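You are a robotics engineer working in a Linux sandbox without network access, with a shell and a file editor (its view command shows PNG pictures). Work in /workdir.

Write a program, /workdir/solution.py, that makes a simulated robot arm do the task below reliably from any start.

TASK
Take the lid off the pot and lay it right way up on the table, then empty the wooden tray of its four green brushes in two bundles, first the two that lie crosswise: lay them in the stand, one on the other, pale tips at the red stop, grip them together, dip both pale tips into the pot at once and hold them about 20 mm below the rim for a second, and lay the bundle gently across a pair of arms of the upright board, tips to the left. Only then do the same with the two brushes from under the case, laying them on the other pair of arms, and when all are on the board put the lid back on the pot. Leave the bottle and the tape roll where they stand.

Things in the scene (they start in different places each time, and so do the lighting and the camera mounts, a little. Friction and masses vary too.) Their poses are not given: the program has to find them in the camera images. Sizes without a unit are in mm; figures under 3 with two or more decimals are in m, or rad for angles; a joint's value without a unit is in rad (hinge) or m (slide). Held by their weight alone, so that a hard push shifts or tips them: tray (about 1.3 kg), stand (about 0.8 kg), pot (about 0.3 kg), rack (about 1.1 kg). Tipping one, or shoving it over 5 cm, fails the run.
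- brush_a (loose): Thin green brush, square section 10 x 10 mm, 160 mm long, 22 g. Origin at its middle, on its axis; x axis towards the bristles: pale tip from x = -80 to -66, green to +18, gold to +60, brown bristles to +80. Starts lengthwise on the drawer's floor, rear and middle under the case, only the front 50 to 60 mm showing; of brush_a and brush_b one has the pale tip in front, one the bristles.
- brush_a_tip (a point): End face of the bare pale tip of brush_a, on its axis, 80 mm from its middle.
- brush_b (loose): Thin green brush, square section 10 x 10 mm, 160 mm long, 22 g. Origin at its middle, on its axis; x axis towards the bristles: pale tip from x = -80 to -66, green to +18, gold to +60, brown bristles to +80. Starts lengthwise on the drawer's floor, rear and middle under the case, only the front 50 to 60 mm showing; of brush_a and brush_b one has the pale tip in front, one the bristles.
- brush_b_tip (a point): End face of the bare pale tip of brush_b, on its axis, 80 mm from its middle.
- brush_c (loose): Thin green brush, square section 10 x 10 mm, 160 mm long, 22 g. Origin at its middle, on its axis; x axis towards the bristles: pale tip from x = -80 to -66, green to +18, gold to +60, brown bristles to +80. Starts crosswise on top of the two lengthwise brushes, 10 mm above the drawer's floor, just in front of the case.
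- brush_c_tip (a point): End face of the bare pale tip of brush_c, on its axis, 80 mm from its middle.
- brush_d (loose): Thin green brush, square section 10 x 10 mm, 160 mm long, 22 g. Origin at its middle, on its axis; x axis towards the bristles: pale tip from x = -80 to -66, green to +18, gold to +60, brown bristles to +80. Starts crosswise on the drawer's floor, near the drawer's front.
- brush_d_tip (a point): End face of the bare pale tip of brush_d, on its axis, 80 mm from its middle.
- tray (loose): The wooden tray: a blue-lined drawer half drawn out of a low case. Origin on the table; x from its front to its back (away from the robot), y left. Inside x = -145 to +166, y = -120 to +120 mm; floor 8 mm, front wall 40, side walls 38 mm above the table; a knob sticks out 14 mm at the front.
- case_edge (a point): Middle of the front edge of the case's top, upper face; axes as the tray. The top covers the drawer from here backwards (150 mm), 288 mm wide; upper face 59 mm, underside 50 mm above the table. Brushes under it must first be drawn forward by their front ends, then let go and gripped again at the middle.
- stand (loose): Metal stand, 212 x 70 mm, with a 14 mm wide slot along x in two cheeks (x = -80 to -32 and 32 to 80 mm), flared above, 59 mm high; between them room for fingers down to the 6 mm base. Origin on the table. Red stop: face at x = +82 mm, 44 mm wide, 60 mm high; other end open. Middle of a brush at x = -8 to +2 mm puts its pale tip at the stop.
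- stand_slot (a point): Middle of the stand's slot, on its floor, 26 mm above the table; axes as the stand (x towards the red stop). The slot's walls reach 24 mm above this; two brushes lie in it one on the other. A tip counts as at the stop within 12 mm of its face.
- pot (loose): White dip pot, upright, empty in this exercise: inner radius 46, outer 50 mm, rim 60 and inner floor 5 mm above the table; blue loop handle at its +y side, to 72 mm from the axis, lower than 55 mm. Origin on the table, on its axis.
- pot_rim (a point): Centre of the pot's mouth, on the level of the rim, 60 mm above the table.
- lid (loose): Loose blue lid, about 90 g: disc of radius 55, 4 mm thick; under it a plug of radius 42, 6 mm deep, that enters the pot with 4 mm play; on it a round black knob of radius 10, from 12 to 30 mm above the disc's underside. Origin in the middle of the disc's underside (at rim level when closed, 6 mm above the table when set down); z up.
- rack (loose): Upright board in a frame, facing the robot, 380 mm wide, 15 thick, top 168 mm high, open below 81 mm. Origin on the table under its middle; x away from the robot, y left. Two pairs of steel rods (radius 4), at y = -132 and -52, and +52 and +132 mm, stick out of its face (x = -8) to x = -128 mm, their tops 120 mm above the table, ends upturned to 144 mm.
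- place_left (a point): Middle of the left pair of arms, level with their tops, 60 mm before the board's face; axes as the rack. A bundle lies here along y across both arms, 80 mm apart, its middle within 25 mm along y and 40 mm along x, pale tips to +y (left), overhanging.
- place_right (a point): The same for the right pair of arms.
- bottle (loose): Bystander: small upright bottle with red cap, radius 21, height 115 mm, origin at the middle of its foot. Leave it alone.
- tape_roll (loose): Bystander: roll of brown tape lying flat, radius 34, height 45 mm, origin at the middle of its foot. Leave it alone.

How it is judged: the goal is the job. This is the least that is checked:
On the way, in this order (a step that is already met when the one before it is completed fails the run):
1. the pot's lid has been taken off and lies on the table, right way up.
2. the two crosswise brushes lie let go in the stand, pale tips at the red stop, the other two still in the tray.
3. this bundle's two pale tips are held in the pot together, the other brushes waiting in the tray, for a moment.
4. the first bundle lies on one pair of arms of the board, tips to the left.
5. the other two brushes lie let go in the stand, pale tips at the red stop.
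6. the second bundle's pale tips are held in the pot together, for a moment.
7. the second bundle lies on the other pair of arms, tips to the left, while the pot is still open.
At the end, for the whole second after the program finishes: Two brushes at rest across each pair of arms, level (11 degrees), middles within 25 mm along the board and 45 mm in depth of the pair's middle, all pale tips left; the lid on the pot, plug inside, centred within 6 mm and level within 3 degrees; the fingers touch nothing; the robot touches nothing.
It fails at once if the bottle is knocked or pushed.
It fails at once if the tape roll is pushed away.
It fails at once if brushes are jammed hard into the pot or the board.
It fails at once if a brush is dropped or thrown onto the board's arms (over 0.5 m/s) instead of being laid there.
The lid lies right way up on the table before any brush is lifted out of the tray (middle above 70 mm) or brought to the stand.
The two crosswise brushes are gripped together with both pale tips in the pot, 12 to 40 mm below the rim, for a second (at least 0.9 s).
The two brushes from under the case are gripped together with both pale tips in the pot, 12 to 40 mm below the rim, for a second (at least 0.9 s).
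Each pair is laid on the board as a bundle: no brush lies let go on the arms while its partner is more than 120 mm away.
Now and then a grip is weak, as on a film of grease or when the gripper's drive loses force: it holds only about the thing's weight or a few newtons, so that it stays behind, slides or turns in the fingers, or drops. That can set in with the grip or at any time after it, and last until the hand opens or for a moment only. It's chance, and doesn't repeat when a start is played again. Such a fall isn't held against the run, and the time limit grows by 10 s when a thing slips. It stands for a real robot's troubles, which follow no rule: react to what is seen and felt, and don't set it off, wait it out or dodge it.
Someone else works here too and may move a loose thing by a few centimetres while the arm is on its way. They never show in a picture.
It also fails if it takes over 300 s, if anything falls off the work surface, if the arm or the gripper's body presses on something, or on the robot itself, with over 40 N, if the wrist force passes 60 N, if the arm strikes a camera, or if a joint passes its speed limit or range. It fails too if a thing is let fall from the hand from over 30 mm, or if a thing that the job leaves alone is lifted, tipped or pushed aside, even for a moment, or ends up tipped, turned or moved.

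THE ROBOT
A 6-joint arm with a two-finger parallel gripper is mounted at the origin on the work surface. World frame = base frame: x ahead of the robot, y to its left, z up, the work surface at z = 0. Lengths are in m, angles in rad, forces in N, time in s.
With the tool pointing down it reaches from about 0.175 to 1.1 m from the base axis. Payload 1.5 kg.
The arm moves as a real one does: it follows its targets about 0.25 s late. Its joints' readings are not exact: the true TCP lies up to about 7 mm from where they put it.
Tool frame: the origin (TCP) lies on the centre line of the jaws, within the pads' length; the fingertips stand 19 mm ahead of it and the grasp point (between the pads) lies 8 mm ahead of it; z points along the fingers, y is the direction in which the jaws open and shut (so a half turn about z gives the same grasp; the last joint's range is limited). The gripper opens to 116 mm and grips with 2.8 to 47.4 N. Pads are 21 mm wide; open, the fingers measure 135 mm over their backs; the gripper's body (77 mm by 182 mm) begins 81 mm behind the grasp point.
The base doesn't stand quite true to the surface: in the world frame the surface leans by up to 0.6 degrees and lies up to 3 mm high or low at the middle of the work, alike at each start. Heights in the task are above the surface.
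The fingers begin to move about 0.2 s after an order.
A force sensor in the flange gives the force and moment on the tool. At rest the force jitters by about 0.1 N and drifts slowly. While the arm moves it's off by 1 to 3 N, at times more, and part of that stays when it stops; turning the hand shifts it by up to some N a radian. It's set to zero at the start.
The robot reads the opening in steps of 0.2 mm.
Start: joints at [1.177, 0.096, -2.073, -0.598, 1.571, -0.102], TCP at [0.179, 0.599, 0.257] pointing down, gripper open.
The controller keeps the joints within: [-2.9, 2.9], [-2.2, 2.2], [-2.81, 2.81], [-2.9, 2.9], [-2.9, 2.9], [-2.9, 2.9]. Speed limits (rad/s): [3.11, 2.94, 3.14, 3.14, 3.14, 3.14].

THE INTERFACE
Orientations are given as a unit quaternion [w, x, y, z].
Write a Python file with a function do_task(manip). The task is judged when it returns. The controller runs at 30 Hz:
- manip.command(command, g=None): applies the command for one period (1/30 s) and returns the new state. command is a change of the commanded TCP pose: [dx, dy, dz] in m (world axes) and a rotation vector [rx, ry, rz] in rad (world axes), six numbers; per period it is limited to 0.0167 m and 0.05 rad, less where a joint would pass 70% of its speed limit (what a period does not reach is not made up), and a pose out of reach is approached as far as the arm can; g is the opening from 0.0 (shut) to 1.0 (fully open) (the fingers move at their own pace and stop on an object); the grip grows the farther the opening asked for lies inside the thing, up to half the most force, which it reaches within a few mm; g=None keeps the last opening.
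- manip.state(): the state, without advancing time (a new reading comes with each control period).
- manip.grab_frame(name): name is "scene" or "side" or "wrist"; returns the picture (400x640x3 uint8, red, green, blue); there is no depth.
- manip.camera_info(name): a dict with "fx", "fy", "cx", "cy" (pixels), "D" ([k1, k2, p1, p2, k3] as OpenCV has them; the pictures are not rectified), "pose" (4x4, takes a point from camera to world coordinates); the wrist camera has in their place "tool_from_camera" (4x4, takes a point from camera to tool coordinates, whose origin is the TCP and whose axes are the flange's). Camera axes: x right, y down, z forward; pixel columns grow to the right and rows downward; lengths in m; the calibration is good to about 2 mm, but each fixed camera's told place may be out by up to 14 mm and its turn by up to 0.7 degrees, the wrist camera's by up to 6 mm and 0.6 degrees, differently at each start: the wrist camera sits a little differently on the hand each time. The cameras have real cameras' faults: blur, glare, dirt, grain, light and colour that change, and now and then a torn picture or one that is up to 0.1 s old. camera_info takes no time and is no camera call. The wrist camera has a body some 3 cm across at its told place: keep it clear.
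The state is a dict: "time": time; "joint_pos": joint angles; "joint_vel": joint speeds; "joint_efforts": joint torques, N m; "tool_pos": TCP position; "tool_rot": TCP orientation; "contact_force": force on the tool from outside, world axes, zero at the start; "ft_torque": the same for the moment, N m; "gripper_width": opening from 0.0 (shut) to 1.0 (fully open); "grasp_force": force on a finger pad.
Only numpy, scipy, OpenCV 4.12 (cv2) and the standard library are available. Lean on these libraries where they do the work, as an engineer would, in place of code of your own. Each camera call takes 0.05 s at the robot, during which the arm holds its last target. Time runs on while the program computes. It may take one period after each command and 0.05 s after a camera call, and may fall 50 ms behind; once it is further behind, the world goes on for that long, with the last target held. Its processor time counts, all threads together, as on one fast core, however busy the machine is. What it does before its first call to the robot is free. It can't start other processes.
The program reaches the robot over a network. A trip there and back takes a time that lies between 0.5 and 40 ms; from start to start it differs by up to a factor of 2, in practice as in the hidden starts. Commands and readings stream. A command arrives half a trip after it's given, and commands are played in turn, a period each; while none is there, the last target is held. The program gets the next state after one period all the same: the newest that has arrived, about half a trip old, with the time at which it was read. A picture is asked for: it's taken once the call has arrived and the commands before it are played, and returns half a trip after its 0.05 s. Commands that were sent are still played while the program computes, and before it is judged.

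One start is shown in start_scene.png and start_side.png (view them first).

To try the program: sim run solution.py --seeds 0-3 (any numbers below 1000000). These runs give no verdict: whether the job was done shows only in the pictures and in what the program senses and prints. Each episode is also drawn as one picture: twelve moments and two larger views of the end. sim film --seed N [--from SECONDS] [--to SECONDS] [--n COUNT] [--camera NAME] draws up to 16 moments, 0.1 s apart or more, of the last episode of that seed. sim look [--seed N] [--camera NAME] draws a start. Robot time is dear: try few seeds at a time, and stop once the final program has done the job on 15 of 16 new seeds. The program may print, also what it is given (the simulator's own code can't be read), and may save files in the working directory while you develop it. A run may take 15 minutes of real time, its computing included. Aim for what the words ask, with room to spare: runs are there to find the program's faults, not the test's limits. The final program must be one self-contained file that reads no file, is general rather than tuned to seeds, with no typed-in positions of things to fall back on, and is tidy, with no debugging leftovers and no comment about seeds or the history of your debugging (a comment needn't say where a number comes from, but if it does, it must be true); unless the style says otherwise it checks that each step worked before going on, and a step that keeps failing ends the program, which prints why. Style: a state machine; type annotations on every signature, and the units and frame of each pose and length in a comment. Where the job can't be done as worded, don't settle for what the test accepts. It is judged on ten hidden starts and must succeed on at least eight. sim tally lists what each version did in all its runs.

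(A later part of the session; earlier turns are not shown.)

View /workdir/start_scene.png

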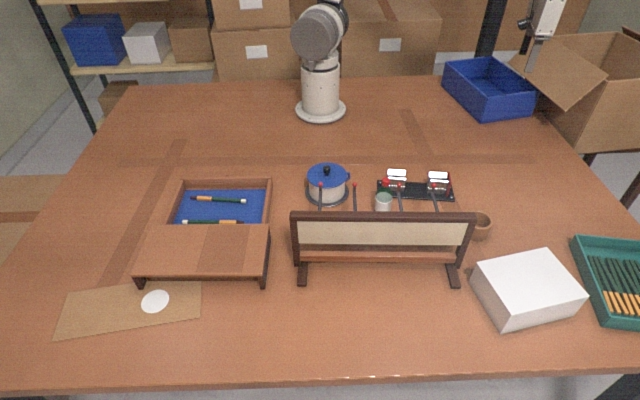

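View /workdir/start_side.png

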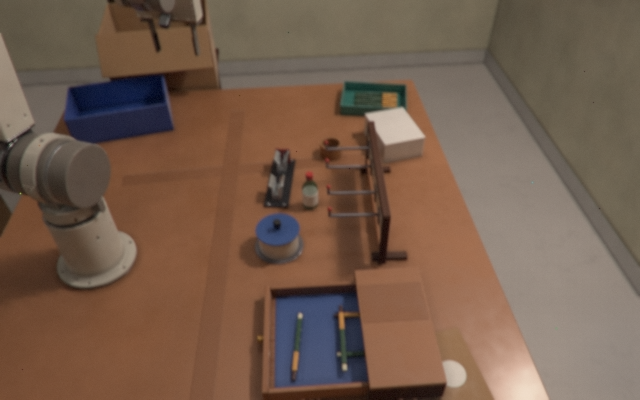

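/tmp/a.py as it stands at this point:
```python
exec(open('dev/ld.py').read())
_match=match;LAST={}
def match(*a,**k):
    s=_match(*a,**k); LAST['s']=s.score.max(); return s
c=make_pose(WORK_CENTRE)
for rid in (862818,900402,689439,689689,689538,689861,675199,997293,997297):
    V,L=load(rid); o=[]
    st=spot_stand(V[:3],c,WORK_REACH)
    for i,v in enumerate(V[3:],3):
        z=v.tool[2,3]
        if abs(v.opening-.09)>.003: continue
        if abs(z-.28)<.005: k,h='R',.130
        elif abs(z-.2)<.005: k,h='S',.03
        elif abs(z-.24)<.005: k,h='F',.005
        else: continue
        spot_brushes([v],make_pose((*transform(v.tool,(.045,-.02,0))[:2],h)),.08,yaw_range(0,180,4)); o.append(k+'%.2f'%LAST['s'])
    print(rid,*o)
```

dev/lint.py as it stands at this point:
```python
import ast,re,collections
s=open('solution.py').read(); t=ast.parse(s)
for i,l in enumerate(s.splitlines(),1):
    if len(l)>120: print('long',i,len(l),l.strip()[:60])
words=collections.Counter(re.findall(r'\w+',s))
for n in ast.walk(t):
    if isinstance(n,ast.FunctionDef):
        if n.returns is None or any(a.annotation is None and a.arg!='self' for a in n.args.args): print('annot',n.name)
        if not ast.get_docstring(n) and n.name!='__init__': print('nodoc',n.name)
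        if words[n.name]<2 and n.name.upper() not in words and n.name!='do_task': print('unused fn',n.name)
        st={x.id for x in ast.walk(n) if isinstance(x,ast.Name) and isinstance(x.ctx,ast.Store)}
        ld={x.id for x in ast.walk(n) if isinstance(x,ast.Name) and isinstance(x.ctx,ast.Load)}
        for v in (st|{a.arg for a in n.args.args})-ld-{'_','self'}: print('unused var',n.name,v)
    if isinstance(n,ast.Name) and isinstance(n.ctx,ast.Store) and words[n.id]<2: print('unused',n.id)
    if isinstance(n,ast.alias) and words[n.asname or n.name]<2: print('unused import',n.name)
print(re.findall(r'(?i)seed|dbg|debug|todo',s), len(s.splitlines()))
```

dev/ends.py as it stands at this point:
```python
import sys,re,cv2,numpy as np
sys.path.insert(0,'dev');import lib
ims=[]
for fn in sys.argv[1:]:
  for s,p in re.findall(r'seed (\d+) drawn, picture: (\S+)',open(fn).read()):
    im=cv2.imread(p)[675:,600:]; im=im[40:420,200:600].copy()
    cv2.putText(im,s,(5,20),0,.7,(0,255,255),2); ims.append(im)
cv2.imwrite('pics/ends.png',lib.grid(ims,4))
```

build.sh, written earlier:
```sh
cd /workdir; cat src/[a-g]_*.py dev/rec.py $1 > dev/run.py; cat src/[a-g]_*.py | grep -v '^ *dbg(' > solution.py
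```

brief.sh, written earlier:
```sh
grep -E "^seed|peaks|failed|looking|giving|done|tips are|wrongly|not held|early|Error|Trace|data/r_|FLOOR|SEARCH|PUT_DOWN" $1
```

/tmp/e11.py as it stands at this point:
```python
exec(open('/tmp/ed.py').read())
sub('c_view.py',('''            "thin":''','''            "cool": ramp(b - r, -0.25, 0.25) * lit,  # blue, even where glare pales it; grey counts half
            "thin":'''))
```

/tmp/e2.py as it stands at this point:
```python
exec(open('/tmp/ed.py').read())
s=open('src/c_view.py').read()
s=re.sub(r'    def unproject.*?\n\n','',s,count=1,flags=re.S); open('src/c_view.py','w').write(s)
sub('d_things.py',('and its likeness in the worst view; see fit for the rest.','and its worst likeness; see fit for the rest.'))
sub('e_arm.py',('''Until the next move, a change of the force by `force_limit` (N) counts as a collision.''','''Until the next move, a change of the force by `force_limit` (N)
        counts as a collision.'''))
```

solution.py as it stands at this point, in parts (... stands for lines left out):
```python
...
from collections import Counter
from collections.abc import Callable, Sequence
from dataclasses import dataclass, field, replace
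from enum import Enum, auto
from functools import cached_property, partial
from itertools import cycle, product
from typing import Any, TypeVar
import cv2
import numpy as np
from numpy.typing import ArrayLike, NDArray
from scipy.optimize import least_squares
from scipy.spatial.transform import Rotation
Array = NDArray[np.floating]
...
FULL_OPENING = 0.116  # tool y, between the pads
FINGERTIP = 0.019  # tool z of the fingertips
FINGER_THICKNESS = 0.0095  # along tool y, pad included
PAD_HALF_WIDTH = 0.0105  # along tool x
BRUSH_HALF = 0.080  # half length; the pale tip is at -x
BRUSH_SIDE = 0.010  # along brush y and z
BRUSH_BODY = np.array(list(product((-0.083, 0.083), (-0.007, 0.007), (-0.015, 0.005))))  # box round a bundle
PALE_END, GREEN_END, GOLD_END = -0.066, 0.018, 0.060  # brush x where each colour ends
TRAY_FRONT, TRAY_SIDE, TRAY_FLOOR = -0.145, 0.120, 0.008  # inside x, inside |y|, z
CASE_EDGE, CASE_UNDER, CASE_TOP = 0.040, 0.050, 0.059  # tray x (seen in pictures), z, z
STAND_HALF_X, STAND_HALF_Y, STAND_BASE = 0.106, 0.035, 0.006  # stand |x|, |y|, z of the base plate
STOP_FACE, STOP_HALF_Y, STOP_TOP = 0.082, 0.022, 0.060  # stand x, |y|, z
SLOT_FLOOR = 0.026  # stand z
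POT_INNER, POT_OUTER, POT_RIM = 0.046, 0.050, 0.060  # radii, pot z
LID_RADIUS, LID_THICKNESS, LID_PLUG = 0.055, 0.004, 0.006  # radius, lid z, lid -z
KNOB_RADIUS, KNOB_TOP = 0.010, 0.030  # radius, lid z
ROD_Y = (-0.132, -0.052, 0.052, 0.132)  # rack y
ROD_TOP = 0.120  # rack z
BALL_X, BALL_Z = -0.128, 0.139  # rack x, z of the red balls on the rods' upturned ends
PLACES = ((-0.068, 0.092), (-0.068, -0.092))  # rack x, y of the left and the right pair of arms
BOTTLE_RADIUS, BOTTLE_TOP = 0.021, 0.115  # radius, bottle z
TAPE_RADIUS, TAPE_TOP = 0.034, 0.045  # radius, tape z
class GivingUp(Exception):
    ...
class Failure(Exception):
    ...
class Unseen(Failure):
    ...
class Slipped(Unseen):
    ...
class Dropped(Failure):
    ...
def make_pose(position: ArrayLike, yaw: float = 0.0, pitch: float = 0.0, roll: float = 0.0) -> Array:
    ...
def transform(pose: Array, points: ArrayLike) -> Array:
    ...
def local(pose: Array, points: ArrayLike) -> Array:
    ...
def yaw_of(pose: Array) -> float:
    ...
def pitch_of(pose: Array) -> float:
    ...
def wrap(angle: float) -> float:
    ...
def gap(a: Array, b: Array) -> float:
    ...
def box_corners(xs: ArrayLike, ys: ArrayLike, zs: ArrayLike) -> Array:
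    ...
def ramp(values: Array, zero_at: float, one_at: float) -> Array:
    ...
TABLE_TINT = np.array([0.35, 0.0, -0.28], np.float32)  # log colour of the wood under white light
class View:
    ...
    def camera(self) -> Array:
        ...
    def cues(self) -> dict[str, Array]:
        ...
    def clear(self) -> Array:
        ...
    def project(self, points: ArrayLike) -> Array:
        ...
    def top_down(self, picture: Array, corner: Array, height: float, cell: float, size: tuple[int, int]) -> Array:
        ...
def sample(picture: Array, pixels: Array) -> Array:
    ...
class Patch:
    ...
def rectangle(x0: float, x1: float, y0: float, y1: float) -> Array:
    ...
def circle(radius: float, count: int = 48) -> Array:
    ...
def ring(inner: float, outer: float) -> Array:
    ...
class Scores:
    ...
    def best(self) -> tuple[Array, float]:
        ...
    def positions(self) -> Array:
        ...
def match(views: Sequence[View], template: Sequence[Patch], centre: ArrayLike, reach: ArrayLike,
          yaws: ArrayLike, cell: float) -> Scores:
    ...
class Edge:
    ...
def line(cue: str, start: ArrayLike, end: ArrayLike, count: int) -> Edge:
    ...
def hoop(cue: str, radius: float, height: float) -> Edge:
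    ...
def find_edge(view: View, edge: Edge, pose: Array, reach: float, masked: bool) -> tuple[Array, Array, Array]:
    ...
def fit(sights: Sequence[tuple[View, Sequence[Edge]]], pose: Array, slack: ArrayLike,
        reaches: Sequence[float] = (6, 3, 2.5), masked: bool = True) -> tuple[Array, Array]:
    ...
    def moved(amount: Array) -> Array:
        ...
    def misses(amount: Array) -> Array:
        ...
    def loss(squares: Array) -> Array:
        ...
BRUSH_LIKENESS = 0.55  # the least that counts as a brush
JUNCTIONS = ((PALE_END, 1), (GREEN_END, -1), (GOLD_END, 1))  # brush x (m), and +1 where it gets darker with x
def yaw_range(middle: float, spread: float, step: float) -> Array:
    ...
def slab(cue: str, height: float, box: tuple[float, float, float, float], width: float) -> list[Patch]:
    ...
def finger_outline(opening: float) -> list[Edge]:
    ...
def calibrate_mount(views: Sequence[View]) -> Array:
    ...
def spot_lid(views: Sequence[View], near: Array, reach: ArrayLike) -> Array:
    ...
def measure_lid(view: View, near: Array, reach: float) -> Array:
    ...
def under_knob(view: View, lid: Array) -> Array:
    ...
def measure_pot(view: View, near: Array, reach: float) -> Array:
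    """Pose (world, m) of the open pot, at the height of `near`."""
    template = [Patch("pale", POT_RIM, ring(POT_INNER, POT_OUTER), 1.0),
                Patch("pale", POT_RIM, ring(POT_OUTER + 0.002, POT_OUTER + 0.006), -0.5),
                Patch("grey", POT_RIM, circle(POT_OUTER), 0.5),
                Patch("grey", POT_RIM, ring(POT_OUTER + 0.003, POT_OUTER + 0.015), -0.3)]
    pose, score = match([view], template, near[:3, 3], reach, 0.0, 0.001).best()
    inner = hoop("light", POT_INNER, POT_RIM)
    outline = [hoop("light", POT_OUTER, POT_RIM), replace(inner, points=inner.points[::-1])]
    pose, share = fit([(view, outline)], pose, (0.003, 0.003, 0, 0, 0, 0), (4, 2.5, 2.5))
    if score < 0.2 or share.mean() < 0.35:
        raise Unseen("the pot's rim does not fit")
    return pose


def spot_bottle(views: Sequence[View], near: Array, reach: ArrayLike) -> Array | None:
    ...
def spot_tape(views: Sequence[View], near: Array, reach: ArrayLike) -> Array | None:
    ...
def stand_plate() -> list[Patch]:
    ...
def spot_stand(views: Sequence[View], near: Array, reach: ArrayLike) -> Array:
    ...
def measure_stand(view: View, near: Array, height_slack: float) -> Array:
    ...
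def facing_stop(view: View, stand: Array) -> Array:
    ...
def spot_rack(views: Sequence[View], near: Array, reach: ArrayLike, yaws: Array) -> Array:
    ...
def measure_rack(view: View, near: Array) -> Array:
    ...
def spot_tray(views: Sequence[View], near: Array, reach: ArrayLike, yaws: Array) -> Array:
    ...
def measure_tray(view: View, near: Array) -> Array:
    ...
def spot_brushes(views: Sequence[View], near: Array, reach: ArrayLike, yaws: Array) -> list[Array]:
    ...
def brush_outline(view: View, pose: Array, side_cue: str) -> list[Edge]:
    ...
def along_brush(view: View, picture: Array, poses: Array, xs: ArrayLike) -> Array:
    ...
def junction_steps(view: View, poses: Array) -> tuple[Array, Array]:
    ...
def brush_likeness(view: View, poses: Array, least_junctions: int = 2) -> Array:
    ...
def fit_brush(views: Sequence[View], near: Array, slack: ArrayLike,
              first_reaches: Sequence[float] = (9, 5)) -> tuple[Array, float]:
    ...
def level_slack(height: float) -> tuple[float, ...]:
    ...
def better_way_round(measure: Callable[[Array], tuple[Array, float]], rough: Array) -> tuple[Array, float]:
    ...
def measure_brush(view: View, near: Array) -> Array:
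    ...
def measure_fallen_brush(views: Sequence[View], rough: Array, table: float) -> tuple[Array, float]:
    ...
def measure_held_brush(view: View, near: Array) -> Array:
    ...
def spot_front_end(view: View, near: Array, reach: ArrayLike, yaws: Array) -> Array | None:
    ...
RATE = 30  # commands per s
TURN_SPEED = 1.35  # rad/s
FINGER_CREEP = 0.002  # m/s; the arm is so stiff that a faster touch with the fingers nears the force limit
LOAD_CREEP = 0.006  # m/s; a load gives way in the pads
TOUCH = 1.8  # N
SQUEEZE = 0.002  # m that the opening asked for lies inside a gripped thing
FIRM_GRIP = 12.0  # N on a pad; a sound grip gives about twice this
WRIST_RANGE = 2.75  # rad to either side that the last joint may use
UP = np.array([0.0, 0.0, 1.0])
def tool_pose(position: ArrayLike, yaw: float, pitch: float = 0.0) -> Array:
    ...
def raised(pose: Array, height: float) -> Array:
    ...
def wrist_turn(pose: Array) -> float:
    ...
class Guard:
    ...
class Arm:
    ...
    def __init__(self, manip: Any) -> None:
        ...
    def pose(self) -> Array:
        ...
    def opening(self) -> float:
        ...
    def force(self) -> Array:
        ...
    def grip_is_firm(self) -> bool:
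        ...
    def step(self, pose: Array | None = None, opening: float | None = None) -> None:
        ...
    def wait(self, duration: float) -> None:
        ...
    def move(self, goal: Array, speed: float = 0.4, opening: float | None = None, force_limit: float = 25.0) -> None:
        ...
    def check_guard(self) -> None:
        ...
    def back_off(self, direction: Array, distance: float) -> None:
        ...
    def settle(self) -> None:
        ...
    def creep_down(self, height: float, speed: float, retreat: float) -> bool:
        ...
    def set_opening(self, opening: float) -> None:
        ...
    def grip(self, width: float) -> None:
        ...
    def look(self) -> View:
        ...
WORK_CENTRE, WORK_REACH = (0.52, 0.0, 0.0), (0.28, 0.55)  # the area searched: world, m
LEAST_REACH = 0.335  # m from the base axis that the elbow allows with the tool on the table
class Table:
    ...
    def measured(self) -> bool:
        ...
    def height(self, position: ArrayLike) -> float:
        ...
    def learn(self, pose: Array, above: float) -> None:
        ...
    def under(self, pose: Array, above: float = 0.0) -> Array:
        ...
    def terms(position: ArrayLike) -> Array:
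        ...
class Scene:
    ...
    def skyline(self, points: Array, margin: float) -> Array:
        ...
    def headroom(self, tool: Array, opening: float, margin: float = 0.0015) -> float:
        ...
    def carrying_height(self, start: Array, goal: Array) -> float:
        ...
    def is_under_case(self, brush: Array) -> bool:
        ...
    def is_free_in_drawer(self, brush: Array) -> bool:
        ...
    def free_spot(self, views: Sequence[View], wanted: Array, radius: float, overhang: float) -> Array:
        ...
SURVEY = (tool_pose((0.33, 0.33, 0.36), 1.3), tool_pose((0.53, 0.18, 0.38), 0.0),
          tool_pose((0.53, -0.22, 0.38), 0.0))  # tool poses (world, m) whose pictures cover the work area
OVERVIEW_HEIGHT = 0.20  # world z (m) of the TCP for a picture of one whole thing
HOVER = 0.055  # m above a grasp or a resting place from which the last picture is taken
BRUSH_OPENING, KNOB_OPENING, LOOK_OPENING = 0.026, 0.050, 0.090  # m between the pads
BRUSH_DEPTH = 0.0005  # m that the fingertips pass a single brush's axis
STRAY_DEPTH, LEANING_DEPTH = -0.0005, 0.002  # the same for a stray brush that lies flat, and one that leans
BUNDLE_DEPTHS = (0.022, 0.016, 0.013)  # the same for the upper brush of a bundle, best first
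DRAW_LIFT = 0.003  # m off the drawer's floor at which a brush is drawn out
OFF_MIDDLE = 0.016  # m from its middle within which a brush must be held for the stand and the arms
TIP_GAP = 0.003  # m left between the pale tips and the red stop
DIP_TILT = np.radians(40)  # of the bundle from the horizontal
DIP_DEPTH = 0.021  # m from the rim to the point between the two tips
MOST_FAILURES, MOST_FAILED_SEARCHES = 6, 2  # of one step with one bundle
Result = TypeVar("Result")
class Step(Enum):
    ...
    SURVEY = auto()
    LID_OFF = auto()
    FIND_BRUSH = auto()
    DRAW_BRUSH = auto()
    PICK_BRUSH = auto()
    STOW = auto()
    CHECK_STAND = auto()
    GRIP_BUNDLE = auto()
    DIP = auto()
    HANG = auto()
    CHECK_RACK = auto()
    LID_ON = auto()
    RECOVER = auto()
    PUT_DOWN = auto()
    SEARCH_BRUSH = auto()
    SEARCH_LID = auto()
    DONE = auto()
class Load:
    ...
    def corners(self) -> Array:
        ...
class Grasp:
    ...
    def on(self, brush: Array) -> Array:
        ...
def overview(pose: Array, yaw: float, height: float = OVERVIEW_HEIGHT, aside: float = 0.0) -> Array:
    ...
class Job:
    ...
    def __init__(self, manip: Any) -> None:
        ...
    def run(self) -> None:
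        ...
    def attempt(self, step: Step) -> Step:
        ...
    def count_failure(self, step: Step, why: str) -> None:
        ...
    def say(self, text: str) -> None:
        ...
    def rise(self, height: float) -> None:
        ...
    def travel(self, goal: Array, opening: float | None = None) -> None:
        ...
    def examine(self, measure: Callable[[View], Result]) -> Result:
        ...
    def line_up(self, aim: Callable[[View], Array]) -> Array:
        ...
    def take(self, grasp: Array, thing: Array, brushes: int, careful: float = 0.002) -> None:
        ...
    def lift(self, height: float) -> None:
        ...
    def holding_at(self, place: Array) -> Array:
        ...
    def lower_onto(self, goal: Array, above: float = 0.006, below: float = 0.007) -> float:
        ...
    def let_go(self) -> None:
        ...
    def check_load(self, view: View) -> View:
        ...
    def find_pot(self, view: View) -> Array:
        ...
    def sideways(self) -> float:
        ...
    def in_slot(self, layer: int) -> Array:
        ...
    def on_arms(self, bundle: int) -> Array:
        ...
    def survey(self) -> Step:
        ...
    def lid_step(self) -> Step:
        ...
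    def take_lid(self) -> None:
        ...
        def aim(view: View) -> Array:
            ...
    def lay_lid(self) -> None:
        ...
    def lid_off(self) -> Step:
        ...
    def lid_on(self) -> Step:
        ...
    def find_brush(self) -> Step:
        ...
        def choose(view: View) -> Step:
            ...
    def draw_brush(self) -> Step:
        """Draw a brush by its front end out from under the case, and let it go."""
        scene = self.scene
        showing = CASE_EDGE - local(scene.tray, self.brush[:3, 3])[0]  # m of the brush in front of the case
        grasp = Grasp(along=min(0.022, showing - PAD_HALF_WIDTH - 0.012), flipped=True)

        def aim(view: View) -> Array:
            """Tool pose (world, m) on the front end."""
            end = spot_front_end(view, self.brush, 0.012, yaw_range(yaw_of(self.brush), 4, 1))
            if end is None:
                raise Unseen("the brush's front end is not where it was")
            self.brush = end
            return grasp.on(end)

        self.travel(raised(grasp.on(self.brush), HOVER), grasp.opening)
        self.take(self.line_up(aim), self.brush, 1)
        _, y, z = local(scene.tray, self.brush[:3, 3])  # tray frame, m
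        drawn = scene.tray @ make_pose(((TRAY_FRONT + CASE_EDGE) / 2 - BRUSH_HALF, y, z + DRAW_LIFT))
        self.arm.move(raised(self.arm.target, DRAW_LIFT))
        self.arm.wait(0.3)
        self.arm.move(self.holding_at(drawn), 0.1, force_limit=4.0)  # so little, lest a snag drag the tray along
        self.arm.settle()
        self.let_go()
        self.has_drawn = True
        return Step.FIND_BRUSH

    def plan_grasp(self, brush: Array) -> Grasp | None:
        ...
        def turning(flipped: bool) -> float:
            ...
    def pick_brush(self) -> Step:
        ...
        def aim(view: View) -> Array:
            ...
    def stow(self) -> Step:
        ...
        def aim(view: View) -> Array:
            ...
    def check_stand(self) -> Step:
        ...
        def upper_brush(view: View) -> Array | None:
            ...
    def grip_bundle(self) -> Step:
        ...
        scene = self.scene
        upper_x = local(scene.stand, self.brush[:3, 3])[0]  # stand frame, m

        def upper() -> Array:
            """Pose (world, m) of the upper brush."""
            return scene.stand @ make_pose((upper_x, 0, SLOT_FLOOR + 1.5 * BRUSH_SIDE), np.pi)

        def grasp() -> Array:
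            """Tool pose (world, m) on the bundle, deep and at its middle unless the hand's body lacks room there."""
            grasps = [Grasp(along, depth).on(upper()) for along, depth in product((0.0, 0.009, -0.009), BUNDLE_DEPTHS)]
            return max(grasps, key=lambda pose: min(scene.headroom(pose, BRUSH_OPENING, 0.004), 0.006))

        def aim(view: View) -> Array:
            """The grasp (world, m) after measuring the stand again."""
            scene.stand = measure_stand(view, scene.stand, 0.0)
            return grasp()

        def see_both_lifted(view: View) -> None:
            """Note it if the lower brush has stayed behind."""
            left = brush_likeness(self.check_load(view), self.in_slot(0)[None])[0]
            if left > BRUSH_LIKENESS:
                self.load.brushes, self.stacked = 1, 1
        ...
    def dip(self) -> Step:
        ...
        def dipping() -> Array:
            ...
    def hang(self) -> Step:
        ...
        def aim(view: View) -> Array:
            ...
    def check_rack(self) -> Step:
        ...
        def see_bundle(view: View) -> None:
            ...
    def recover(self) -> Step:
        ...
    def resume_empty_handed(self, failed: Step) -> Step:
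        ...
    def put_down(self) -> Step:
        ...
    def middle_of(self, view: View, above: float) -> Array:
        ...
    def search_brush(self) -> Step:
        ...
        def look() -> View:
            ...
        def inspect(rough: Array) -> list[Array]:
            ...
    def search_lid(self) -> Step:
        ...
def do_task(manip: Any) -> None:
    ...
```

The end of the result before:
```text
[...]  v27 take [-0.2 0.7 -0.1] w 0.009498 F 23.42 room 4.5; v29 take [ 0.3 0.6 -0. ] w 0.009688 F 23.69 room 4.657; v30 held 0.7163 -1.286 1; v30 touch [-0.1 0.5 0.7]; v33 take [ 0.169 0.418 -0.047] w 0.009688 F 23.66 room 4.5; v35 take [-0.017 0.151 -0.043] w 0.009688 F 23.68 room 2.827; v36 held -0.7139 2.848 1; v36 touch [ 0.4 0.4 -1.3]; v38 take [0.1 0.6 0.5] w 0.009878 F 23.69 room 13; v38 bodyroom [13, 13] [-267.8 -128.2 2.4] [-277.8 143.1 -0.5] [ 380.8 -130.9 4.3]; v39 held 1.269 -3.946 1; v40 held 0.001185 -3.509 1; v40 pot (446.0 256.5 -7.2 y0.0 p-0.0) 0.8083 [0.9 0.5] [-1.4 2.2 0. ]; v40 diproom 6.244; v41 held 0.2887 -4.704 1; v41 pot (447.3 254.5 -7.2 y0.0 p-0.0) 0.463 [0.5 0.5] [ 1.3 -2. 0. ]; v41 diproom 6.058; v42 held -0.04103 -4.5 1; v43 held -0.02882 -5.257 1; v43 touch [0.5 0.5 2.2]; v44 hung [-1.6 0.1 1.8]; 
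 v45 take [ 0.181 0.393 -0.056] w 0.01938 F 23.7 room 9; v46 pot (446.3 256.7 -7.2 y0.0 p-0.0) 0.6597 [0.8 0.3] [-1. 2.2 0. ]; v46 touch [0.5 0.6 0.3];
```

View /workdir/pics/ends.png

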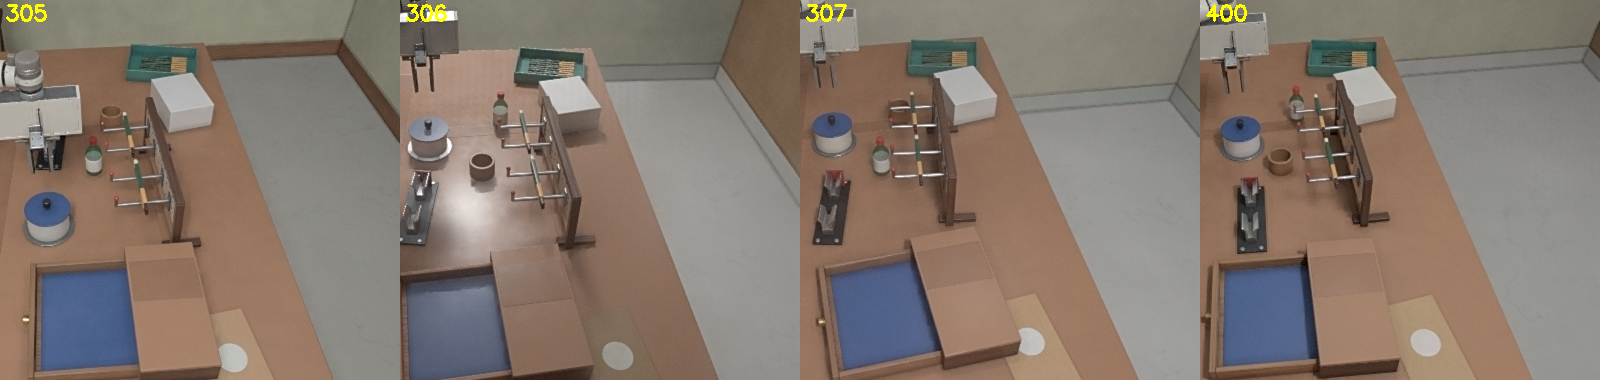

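```bash
cd /workdir && grep -B3 -A4 "front end is not" y1.txt | cut -c1-150; cat > /tmp/a.py <<'E'
exec(open('dev/ld.py').read())
np.set_printoptions(precision=2,suppress=True,linewidth=200)
for rid,pot,ks in ((282901,(.4278,-.0268,-.0054),(17,18,48)),(282665,(.4229,.2741,-.0081),(17,18,40,45)),(282444,(.4459,.2564,-.0072),(21,22,46)),(862818,(.4162,.2619,-.0074),(17,18))):
    V,L=load(rid)
    for k in ks:
        v=V[k]
        if v.opening>.015: v=replace(v,hidden=(transform(v.tool@make_pose((0,0,.032)),hoop('',.057,0).points),))
        else: v=replace(v,hidden=(transform(v.tool@np.linalg.inv(Grasp(0,.02).on(np.eye(4))),BRUSH_BODY),))
        p=measure_pot(v,make_pose(pot),.06)
        inner = hoop("light", POT_INNER, POT_RIM)
        q,sh=fit([(v,[hoop("light", POT_OUTER, POT_RIM),hoop("grey", POT_OUTER, POT_RIM), replace(inner, points=inner.points[::-1])])],p,(.003,.003,0,0,0,0),(4,2.5,2.5))
        print(rid,k,f(p),(q-p)[:2,3]*1000,sh)
V,L=load(282665); print([(i,round(v.time)) for i,v in enumerate(V) if 115<v.time<123])
show([V[29],cue(V[29],('thin','green','blue')),V[30],cue(V[30],('thin','green','blue')),load(282444)[0][46],load(282901)[0][18]])
E
python3 /tmp/a.py
```

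View /workdir/pics/t.png

```text
              v28 endscore 0.6068
     116.5 s  DRAW_BRUSH
              v29 endscore 0.3506
     118.7 s  looking again: the brush's front end is not where it was
              v30 endscore 0.5845
              v30 end (556.9 -343.8 9.6 y1.1 p-0.0) [ -4.1 -53.5  13. ]
              v31 endscore 0.5746
              v31 end (544.9 -347.8 9.6 y5.1 p-0.0) [-16.4 -56.5  13. ]
282901 17 (427.8 -26.8 -5.4 y0.0 p-0.0) [-0.03 -0.01] [0.93 0.47 0.96]
282901 18 (428.9 -29.2 -5.4 y0.0 p-0.0) [-0.34  0.21] [0.56 0.73 0.36]
282901 48 (428.3 -26.3 -5.4 y0.0 p-0.0) [0.31 0.5 ] [0.64 0.47 0.29]
282665 17 (422.9 274.1 -8.1 y0.0 p-0.0) [0.04 0.09] [1.   0.45 0.9 ]
282665 18 (423.9 271.4 -8.1 y0.0 p-0.0) [-0.02  0.14] [0.71 0.63 0.15]
282665 40 (423.8 271.7 -8.1 y0.0 p-0.0) [0.03 0.07] [0.75 0.62 0.08]
282665 45 (423.6 274.8 -8.1 y0.0 p-0.0) [-0.14  0.08] [0.75 0.42 0.45]
282444 21 (445.9 256.4 -7.2 y0.0 p-0.0) [-0.08  0.  ] [0.95 0.47 0.56]
282444 22 (447.4 254.4 -7.2 y0.0 p-0.0) [0.05 0.04] [0.56 0.62 0.58]
282444 46 (446.3 256.7 -7.2 y0.0 p-0.0) [0.11 0.11] [0.78 0.38 0.29]
862818 17 (416.2 261.9 -7.4 y0.0 p-0.0) [ 0.01 -0.05] [0.88 0.47 0.55]
862818 18 (417.8 260.1 -7.4 y0.0 p-0.0) [-0.02  0.05] [0.74 0.68 0.27]
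[(28, 117), (29, 119), (30, 120), (31, 122), (32, 123)]
```

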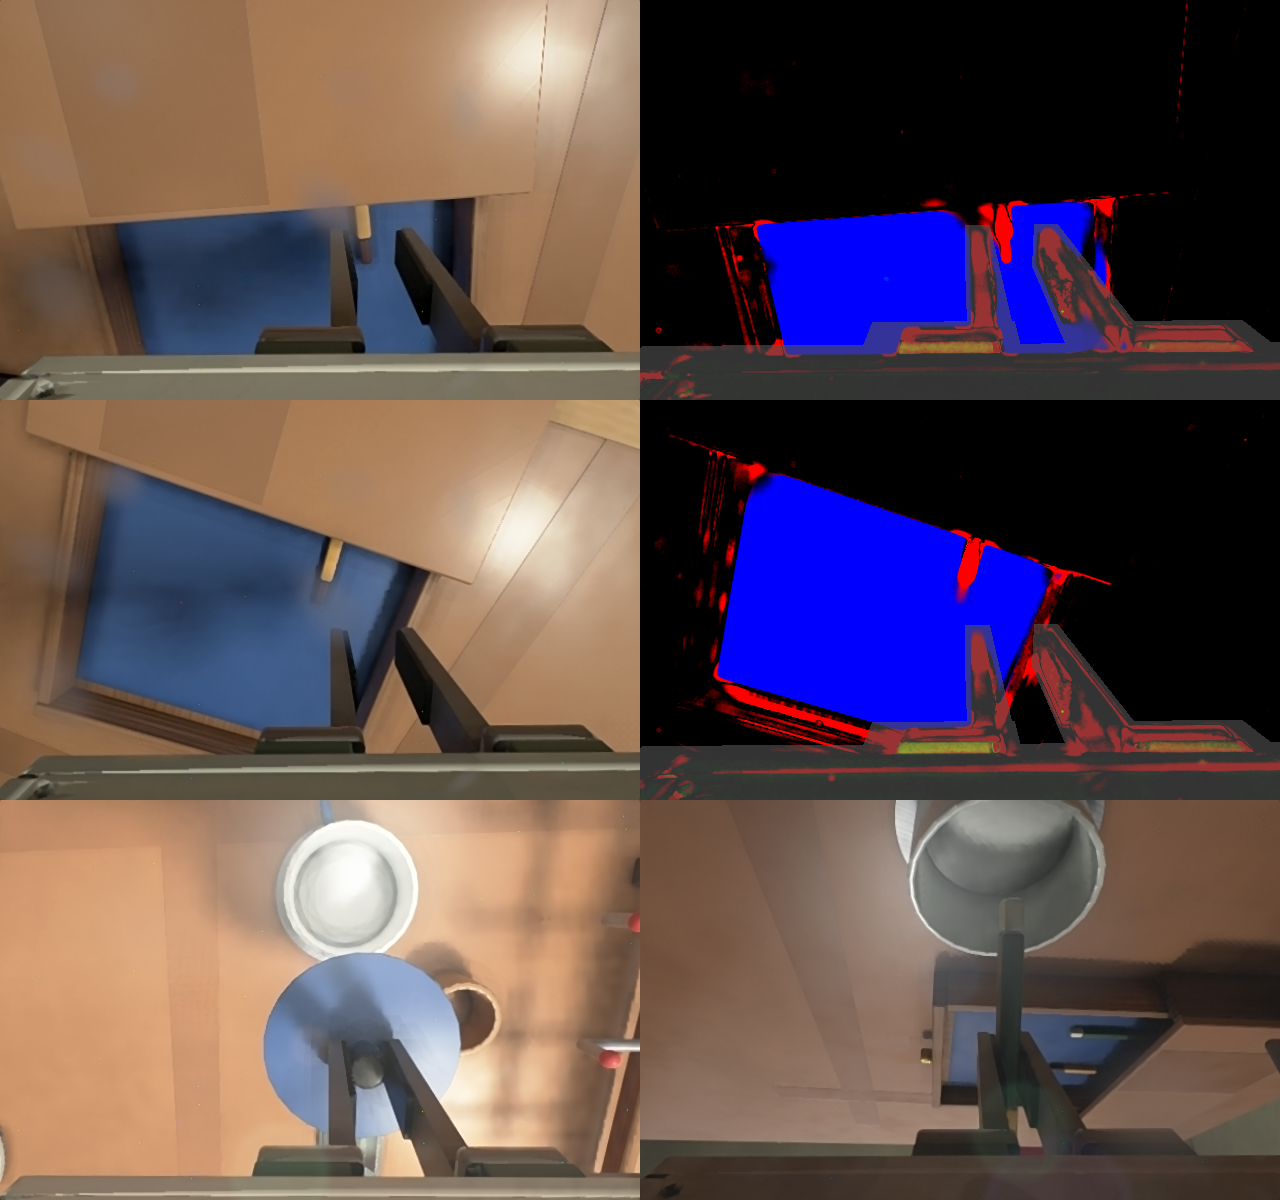

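```bash
cd /workdir && cat > /tmp/e13.py <<'E'
exec(open('/tmp/ed.py').read())
sub('d_things.py',
('''    outline = [hoop("light", POT_OUTER, POT_RIM), replace(inner, points=inner.points[::-1])]
''','''    outline = [hoop(cue, POT_OUTER, POT_RIM) for cue in ("light", "grey")] + [replace(inner, points=inner.points[::-1])]
'''),
('score < 0.2 or share.mean() < 0.35','score < 0.2 or share.max() < 0.4'))
sub('g_job.py',
('''        showing = CASE_EDGE - local(scene.tray, self.brush[:3, 3])[0]  # m of the brush in front of the case
        grasp = Grasp(along=min(0.022, showing - PAD_HALF_WIDTH - 0.012), flipped=True)

        def aim(view: View) -> Array:
            """Tool pose (world, m) on the front end."""
            end = spot_front_end(view, self.brush, 0.012, yaw_range(yaw_of(self.brush), 4, 1))
''','''
        def grasp() -> Array:
            """Tool pose (world, m) on the front end, clear of the case."""
            showing = CASE_EDGE - local(scene.tray, self.brush[:3, 3])[0]  # m of the brush in front of the case
            return Grasp(along=min(0.022, showing - PAD_HALF_WIDTH - 0.012), flipped=True).on(self.brush)

        def aim(view: View) -> Array:
            """The grasp (world, m) after finding the front end again."""
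            end = spot_front_end(view, self.brush, (0.024, 0.012), yaw_range(yaw_of(self.brush), 4, 1))
'''),
('''            return grasp.on(end)

        self.travel(raised(grasp.on(self.brush), HOVER), grasp.opening)
''','''            return grasp()

        self.travel(raised(grasp(), HOVER), BRUSH_OPENING)
'''))
E
python3 /tmp/e13.py; sh dev/build.sh; python3 dev/lint.py; md5sum solution.py; sim run solution.py --seeds 500-503 > z1.txt; sh dev/brief.sh z1.txt | cut -c1-200;  sim run solution.py --seeds 504-507 > z2.txt; sh dev/brief.sh z2.txt | cut -c1-200; python3 dev/ends.py z1.txt z2.txt
```

View /workdir/pics/ends.png

```text
[] 1786
4c99fe948004954d64a00b5127f818c8  solution.py
seed 500: ran (196.94 s, 3.47 s of it while the program computed)
  peaks (forces smoothed over 0.04 s; joint_speed as a share of its limit): {'wrist_N': 10.38, 'joint_speed': 0.58}; upsets: ['stand was moved 22 mm at 15.0 s']
      32.7 s  PICK_BRUSH failed: the grip is only 1.8 N
      85.7 s  the tips are 16 and 24 mm below the rim
     168.6 s  the tips are 16 and 24 mm below the rim
     195.6 s  the job is done
seed 501: ran (209.84 s, 3.77 s of it while the program computed)
  peaks (forces smoothed over 0.04 s; joint_speed as a share of its limit): {'wrist_N': 10.37, 'joint_speed': 0.56}
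      71.5 s  DIP failed: the bundle is not held well
      93.2 s  the tips are 16 and 24 mm below the rim
     120.2 s  PICK_BRUSH failed: the grip is only 7.7 N
     182.3 s  the tips are 16 and 24 mm below the rim
     208.5 s  the job is done
seed 502: ran (196.17 s, 2.97 s of it while the program computed)
  peaks (forces smoothed over 0.04 s; joint_speed as a share of its limit): {'wrist_N': 10.26, 'joint_speed': 0.58}; upsets: ['stand was moved 20 mm at 14.8 s']
      77.4 s  the tips are 16 and 24 mm below the rim
     151.2 s  GRIP_BUNDLE failed: the grip is only 5.6 N
     168.0 s  the tips are 16 and 24 mm below the rim
     194.8 s  the job is done
seed 503: ran (187.02 s, 3.47 s of it while the program computed)
  peaks (forces smoothed over 0.04 s; joint_speed as a share of its limit): {'wrist_N': 10.05, 'joint_speed': 0.57}
      75.9 s  the tips are 16 and 24 mm below the rim
     159.5 s  the tips are 16 and 24 mm below the rim
     185.7 s  the job is done
seed 500 drawn, picture: /workdir/pics/film_86_500.png
seed 501 drawn, picture: /workdir/pics/film_86_501.png
seed 502 drawn, picture: /workdir/pics/film_86_502.png
seed 503 drawn, picture: /workdir/pics/film_86_503.png
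seed 504: ran (190.24 s, 3.21 s of it while the program computed)
  peaks (forces smoothed over 0.04 s; joint_speed as a share of its limit): {'wrist_N': 9.58, 'joint_speed': 0.6}
      77.4 s  the tips are 16 and 24 mm below the rim
     162.2 s  the tips are 16 and 24 mm below the rim
     188.9 s  the job is done
seed 505: ran (200.67 s, 3.34 s of it while the program computed)
  peaks (forces smoothed over 0.04 s; joint_speed as a share of its limit): {'wrist_N': 10.21, 'joint_speed': 0.57}
      37.0 s  PICK_BRUSH failed: the grip has gone weak
      90.0 s  the tips are 17 and 24 mm below the rim
     173.3 s  the tips are 16 and 24 mm below the rim
     199.3 s  the job is done
seed 506: ran (189.6 s, 3.41 s of it while the program computed)
  peaks (forces smoothed over 0.04 s; joint_speed as a share of its limit): {'wrist_N': 11.55, 'joint_speed': 0.53}; upsets: ['stand was moved 34 mm at 10.8 s']
      73.7 s  the tips are 16 and 24 mm below the rim
     120.9 s  DRAW_BRUSH failed: the grip is only 5.6 N
     162.3 s  the tips are 16 and 24 mm below the rim
     188.3 s  the job is done
seed 507: ran (204.32 s, 3.5 s of it while the program computed)
  peaks (forces smoothed over 0.04 s; joint_speed as a share of its limit): {'wrist_N': 10.17, 'joint_speed': 0.58}
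      75.7 s  the tips are 16 and 24 mm below the rim
      93.4 s  DRAW_BRUSH failed: the grip is only 2.1 N
     112.5 s  PICK_BRUSH failed: the grip is only 8.7 N
     176.5 s  the tips are 16 and 24 mm below the rim
     203.0 s  the job is done
seed 504 drawn, picture: /workdir/pics/film_90_504.png
seed 505 drawn, picture: /workdir/pics/film_90_505.png
seed 506 drawn, picture: /workdir/pics/film_90_506.png
seed 507 drawn, picture: /workdir/pics/film_90_507.png
```

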